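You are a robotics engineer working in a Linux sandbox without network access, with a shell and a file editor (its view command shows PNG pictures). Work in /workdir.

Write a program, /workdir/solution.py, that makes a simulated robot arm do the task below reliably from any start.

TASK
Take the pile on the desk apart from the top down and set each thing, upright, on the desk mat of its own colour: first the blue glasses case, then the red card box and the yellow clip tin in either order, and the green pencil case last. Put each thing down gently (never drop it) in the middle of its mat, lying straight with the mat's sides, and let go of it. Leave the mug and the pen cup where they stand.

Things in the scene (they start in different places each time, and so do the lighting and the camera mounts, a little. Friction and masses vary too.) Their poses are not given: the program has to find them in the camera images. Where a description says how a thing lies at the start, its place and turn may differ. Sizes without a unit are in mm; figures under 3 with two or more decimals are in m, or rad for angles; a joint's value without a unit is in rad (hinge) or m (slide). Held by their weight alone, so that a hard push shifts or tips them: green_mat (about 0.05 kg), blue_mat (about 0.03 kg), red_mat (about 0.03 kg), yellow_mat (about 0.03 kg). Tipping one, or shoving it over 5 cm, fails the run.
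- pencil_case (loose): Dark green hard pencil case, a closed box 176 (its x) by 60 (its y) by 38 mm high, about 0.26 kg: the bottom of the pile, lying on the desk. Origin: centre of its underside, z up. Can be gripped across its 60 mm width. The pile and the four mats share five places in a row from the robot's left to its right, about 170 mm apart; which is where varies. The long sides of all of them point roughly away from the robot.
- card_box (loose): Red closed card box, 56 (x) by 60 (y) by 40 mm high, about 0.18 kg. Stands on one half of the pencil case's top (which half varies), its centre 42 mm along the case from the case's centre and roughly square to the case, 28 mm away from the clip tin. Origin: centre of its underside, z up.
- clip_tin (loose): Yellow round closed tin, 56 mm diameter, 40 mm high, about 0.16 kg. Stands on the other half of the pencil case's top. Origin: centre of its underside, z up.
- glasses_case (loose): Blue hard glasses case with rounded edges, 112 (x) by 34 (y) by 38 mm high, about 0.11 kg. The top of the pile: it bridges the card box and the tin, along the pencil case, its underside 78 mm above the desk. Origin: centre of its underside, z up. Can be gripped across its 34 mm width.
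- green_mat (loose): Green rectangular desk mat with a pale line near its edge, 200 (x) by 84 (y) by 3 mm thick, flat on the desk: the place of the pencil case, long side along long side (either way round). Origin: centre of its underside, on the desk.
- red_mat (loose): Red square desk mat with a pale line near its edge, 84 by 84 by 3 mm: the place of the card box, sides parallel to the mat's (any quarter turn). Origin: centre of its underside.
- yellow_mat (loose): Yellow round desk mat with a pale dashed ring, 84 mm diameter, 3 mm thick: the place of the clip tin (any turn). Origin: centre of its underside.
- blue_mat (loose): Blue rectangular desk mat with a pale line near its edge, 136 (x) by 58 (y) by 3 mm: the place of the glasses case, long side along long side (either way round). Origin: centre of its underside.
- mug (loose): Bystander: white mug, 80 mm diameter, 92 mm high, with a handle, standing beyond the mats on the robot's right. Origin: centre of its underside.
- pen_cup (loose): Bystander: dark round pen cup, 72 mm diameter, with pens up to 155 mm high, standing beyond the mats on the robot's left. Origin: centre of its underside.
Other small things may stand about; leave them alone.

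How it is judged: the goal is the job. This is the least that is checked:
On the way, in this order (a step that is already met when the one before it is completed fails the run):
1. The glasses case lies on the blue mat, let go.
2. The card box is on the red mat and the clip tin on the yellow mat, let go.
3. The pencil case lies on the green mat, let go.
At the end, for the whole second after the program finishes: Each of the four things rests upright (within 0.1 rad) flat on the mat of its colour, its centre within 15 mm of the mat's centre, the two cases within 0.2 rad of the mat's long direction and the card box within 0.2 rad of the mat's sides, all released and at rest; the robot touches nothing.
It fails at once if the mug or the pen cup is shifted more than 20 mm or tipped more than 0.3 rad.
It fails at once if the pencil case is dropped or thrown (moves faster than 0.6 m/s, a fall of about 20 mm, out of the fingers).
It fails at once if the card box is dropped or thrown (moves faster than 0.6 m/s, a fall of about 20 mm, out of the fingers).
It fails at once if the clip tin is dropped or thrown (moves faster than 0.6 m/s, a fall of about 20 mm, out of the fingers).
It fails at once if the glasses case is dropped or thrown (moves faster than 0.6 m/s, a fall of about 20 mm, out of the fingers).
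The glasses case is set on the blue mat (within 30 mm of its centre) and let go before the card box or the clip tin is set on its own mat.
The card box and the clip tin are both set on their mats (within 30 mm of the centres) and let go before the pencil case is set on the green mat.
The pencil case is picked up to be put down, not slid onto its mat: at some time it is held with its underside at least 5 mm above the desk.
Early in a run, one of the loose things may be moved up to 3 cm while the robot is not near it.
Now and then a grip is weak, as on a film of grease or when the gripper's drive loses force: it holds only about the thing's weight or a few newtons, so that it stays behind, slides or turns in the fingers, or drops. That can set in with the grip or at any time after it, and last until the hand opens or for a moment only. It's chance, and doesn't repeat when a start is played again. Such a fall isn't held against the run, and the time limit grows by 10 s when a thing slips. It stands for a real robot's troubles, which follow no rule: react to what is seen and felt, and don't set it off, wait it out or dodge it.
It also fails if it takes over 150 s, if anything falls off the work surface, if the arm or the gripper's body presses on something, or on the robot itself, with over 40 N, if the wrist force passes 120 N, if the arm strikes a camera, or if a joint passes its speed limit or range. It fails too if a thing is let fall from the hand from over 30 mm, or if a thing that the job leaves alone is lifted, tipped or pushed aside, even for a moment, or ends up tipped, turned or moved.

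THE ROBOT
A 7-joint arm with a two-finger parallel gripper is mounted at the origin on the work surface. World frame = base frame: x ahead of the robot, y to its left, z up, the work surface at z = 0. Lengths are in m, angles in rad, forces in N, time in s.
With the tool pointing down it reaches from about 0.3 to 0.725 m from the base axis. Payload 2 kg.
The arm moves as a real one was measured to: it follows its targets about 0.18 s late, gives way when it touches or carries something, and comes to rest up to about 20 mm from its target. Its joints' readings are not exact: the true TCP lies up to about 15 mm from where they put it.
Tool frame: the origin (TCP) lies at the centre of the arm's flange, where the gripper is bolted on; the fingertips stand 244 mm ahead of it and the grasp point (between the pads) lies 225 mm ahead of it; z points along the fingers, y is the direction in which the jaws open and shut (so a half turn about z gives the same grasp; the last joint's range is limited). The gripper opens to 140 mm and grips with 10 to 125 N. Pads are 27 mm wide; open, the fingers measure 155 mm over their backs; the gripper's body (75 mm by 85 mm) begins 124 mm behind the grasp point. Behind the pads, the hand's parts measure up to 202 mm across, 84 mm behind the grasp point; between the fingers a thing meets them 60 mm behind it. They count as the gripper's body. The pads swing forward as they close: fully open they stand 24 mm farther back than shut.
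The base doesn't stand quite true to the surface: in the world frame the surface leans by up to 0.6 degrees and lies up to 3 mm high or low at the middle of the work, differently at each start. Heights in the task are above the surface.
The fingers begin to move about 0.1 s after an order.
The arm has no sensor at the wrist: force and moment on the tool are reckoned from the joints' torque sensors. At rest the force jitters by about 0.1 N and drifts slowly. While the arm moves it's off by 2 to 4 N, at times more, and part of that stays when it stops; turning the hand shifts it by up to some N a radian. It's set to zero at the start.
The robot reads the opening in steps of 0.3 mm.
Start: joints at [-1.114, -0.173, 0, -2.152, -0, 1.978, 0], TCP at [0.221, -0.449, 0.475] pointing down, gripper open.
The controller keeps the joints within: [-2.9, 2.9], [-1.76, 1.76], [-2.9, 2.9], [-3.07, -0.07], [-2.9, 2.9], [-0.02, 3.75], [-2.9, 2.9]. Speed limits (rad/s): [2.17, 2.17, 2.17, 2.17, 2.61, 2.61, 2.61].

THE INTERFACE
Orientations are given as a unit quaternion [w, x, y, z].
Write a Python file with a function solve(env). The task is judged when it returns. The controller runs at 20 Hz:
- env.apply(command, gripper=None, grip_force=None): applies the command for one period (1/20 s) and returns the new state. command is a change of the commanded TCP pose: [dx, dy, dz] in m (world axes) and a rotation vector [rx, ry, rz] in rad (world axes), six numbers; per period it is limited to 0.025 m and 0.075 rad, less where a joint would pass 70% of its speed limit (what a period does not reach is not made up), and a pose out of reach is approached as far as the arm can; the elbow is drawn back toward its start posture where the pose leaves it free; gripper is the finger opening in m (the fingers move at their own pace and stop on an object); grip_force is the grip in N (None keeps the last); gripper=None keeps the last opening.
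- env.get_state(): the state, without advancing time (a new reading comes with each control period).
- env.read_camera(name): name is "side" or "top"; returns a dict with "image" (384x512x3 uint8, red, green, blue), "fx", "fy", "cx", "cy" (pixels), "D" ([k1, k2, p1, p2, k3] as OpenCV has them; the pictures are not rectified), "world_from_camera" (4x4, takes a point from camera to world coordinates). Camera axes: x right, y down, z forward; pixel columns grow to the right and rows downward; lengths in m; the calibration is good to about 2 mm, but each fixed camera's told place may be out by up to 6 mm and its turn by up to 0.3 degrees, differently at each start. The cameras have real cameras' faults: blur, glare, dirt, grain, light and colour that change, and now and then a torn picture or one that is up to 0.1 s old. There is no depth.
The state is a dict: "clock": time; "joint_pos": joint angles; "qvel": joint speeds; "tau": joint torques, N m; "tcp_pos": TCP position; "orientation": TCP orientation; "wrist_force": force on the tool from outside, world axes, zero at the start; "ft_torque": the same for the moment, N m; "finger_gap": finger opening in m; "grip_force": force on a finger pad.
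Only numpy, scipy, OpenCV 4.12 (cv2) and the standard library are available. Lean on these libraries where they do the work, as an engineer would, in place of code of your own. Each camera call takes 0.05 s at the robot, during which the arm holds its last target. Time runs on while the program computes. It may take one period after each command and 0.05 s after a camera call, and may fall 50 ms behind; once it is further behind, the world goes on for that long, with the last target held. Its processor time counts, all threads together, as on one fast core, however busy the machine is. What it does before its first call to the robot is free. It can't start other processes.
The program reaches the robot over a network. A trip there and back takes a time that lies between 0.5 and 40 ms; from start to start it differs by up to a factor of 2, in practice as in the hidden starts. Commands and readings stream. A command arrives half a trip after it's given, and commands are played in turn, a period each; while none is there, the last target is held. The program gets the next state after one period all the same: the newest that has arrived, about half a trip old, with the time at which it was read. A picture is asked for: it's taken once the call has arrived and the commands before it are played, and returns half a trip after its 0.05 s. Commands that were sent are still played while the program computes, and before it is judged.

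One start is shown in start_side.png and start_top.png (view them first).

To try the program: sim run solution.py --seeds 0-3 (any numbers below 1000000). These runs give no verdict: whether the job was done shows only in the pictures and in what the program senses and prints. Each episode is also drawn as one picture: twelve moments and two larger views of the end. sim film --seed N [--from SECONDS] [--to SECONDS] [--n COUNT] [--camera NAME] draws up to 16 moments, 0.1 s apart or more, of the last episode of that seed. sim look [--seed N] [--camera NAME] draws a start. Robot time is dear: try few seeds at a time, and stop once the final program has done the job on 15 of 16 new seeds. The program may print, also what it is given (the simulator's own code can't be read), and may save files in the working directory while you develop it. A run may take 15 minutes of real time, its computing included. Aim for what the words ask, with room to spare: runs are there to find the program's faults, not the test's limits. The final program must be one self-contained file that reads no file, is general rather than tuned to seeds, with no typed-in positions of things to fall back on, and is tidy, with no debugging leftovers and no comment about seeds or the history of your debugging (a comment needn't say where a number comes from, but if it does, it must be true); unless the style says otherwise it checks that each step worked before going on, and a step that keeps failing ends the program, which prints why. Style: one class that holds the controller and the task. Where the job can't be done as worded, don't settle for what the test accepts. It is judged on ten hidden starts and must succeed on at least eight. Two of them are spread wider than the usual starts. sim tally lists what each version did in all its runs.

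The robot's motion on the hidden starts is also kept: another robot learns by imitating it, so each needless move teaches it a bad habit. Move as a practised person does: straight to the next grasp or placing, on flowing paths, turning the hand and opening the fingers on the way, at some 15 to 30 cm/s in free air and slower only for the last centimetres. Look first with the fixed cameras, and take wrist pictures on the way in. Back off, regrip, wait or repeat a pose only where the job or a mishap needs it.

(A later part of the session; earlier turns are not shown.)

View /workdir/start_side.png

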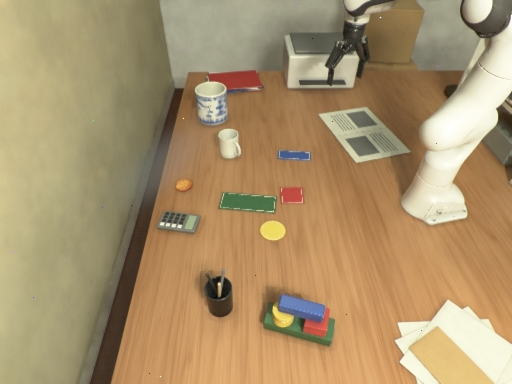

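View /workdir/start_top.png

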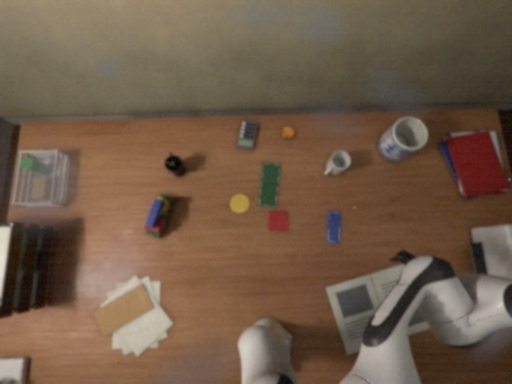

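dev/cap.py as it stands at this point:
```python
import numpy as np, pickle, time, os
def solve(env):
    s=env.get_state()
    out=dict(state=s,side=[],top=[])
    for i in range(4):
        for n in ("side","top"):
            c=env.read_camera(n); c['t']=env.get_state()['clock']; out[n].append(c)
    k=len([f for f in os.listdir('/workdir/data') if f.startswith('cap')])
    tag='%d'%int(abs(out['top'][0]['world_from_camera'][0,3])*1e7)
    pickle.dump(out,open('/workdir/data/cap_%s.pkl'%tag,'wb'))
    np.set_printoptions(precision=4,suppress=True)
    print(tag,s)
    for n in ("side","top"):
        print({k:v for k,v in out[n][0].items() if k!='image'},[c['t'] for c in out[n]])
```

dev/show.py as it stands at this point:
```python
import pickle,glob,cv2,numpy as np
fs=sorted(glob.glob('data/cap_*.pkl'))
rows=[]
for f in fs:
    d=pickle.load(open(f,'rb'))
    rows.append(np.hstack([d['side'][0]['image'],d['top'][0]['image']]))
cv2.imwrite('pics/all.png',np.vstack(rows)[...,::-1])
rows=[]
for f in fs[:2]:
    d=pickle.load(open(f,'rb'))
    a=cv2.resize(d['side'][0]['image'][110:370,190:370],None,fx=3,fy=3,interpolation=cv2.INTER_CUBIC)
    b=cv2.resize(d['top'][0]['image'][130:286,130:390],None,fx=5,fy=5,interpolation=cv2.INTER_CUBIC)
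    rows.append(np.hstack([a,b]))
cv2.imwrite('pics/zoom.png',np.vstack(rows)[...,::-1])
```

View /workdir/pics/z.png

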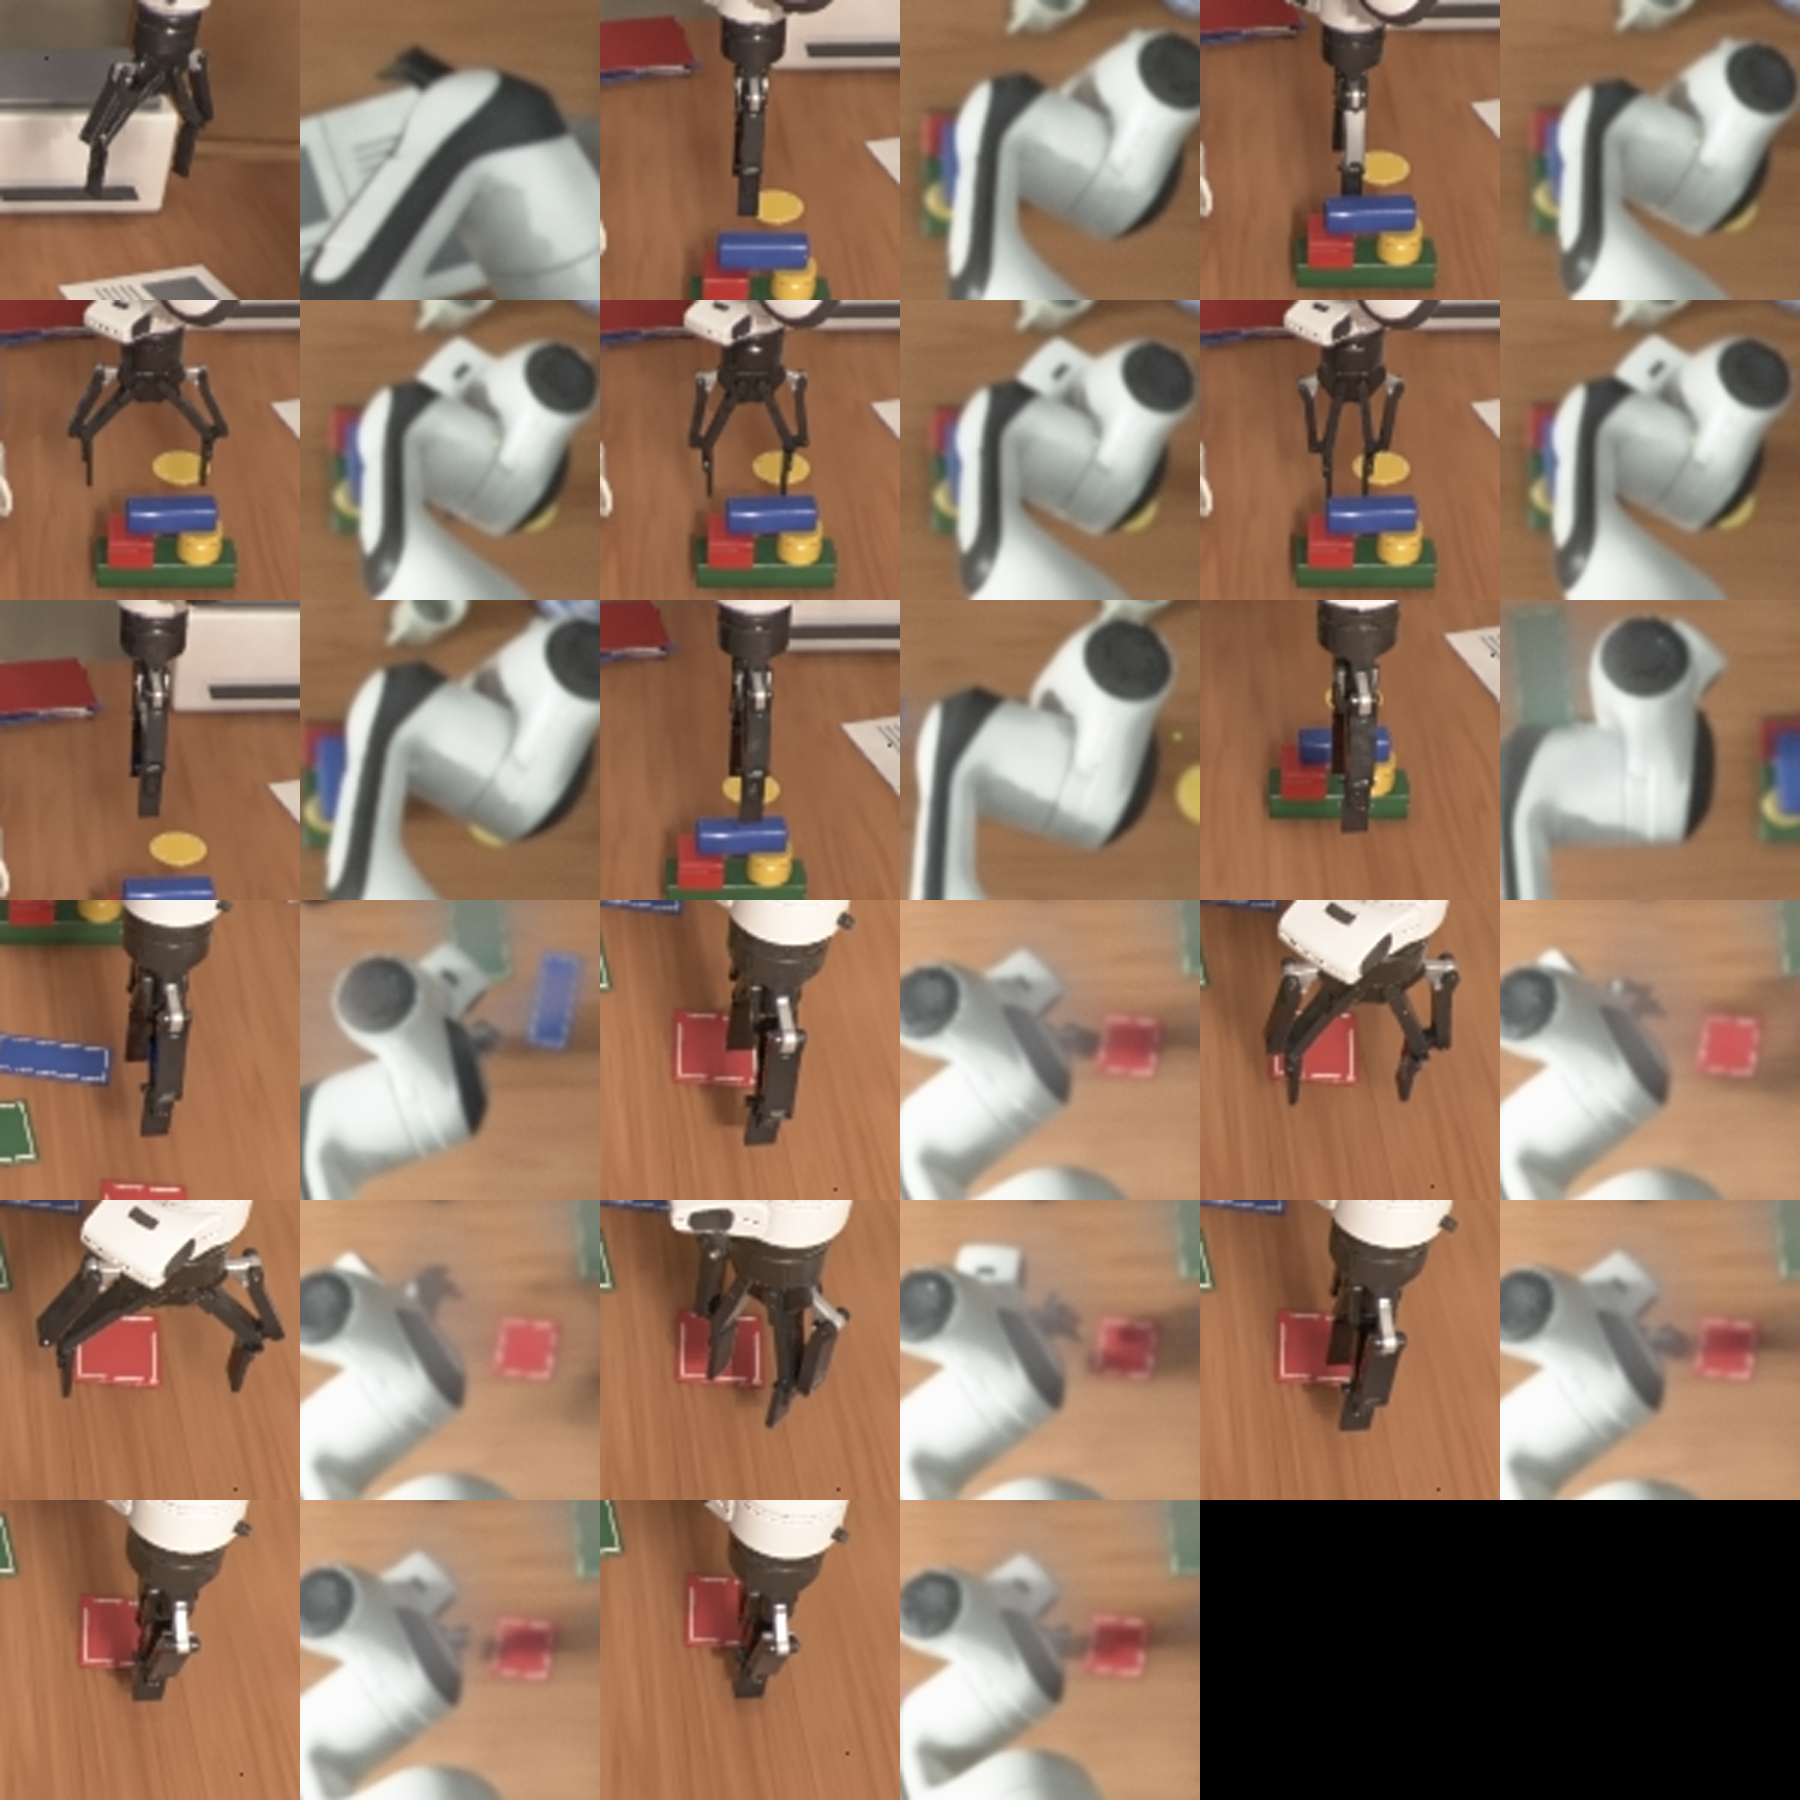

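```bash
cd /workdir; cat > dev/cap.py <<'E'
import numpy as np, pickle
def solve(env):
    out=dict(state=env.get_state(),side=[],top=[])
    for i in range(2):
        for n in ("side","top"):
            out[n].append(env.read_camera(n))
    tag='%d'%int(abs(out['top'][0]['world_from_camera'][0,3])*1e7)
    pickle.dump(out,open('/workdir/data/cap_%s.pkl'%tag,'wb'));print(tag)
E
sim run dev/cap.py --seeds 4-23 | grep -E '^seed|^    [0-9]' | paste - - | awk '{print $2,$NF}' | tr -d : > data/seeds.txt
printf "0 3425382\n1 3348919\n2 3341105\n3 3371946\n" >> data/seeds.txt
cd data; while read s t; do mv cap_$t.pkl s$(printf %03d $s).pkl; done < seeds.txt; ls; cd ..
cat > dev/show.py <<'E'
import pickle,glob,cv2,numpy as np
fs=sorted(glob.glob('data/s0*.pkl'))[4:]
T=[]
for f in fs:
    d=pickle.load(open(f,'rb'))
    t=np.hstack([d['side'][0]['image'][100:384,150:400],d['top'][0]['image'][60:344,110:410]]).copy()
    cv2.putText(t,f[6:9],(5,20),0,.6,(255,255,255),2);T.append(t)
T.append(T[0]*0)
cv2.imwrite('pics/all.png',np.vstack([np.hstack(T[i:i+3]) for i in range(0,21,3)])[...,::-1])
E
python3 dev/show.py
```

View /workdir/pics/all.png

```text
exp1.pkl
s000.pkl
s001.pkl
s002.pkl
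s003.pkl
s004.pkl
s005.pkl
s006.pkl
s007.pkl
s008.pkl
s009.pkl
s010.pkl
s011.pkl
s012.pkl
s013.pkl
s014.pkl
s015.pkl
s016.pkl
s017.pkl
s018.pkl
s019.pkl
s020.pkl
s021.pkl
s022.pkl
s023.pkl
seeds.txt
```

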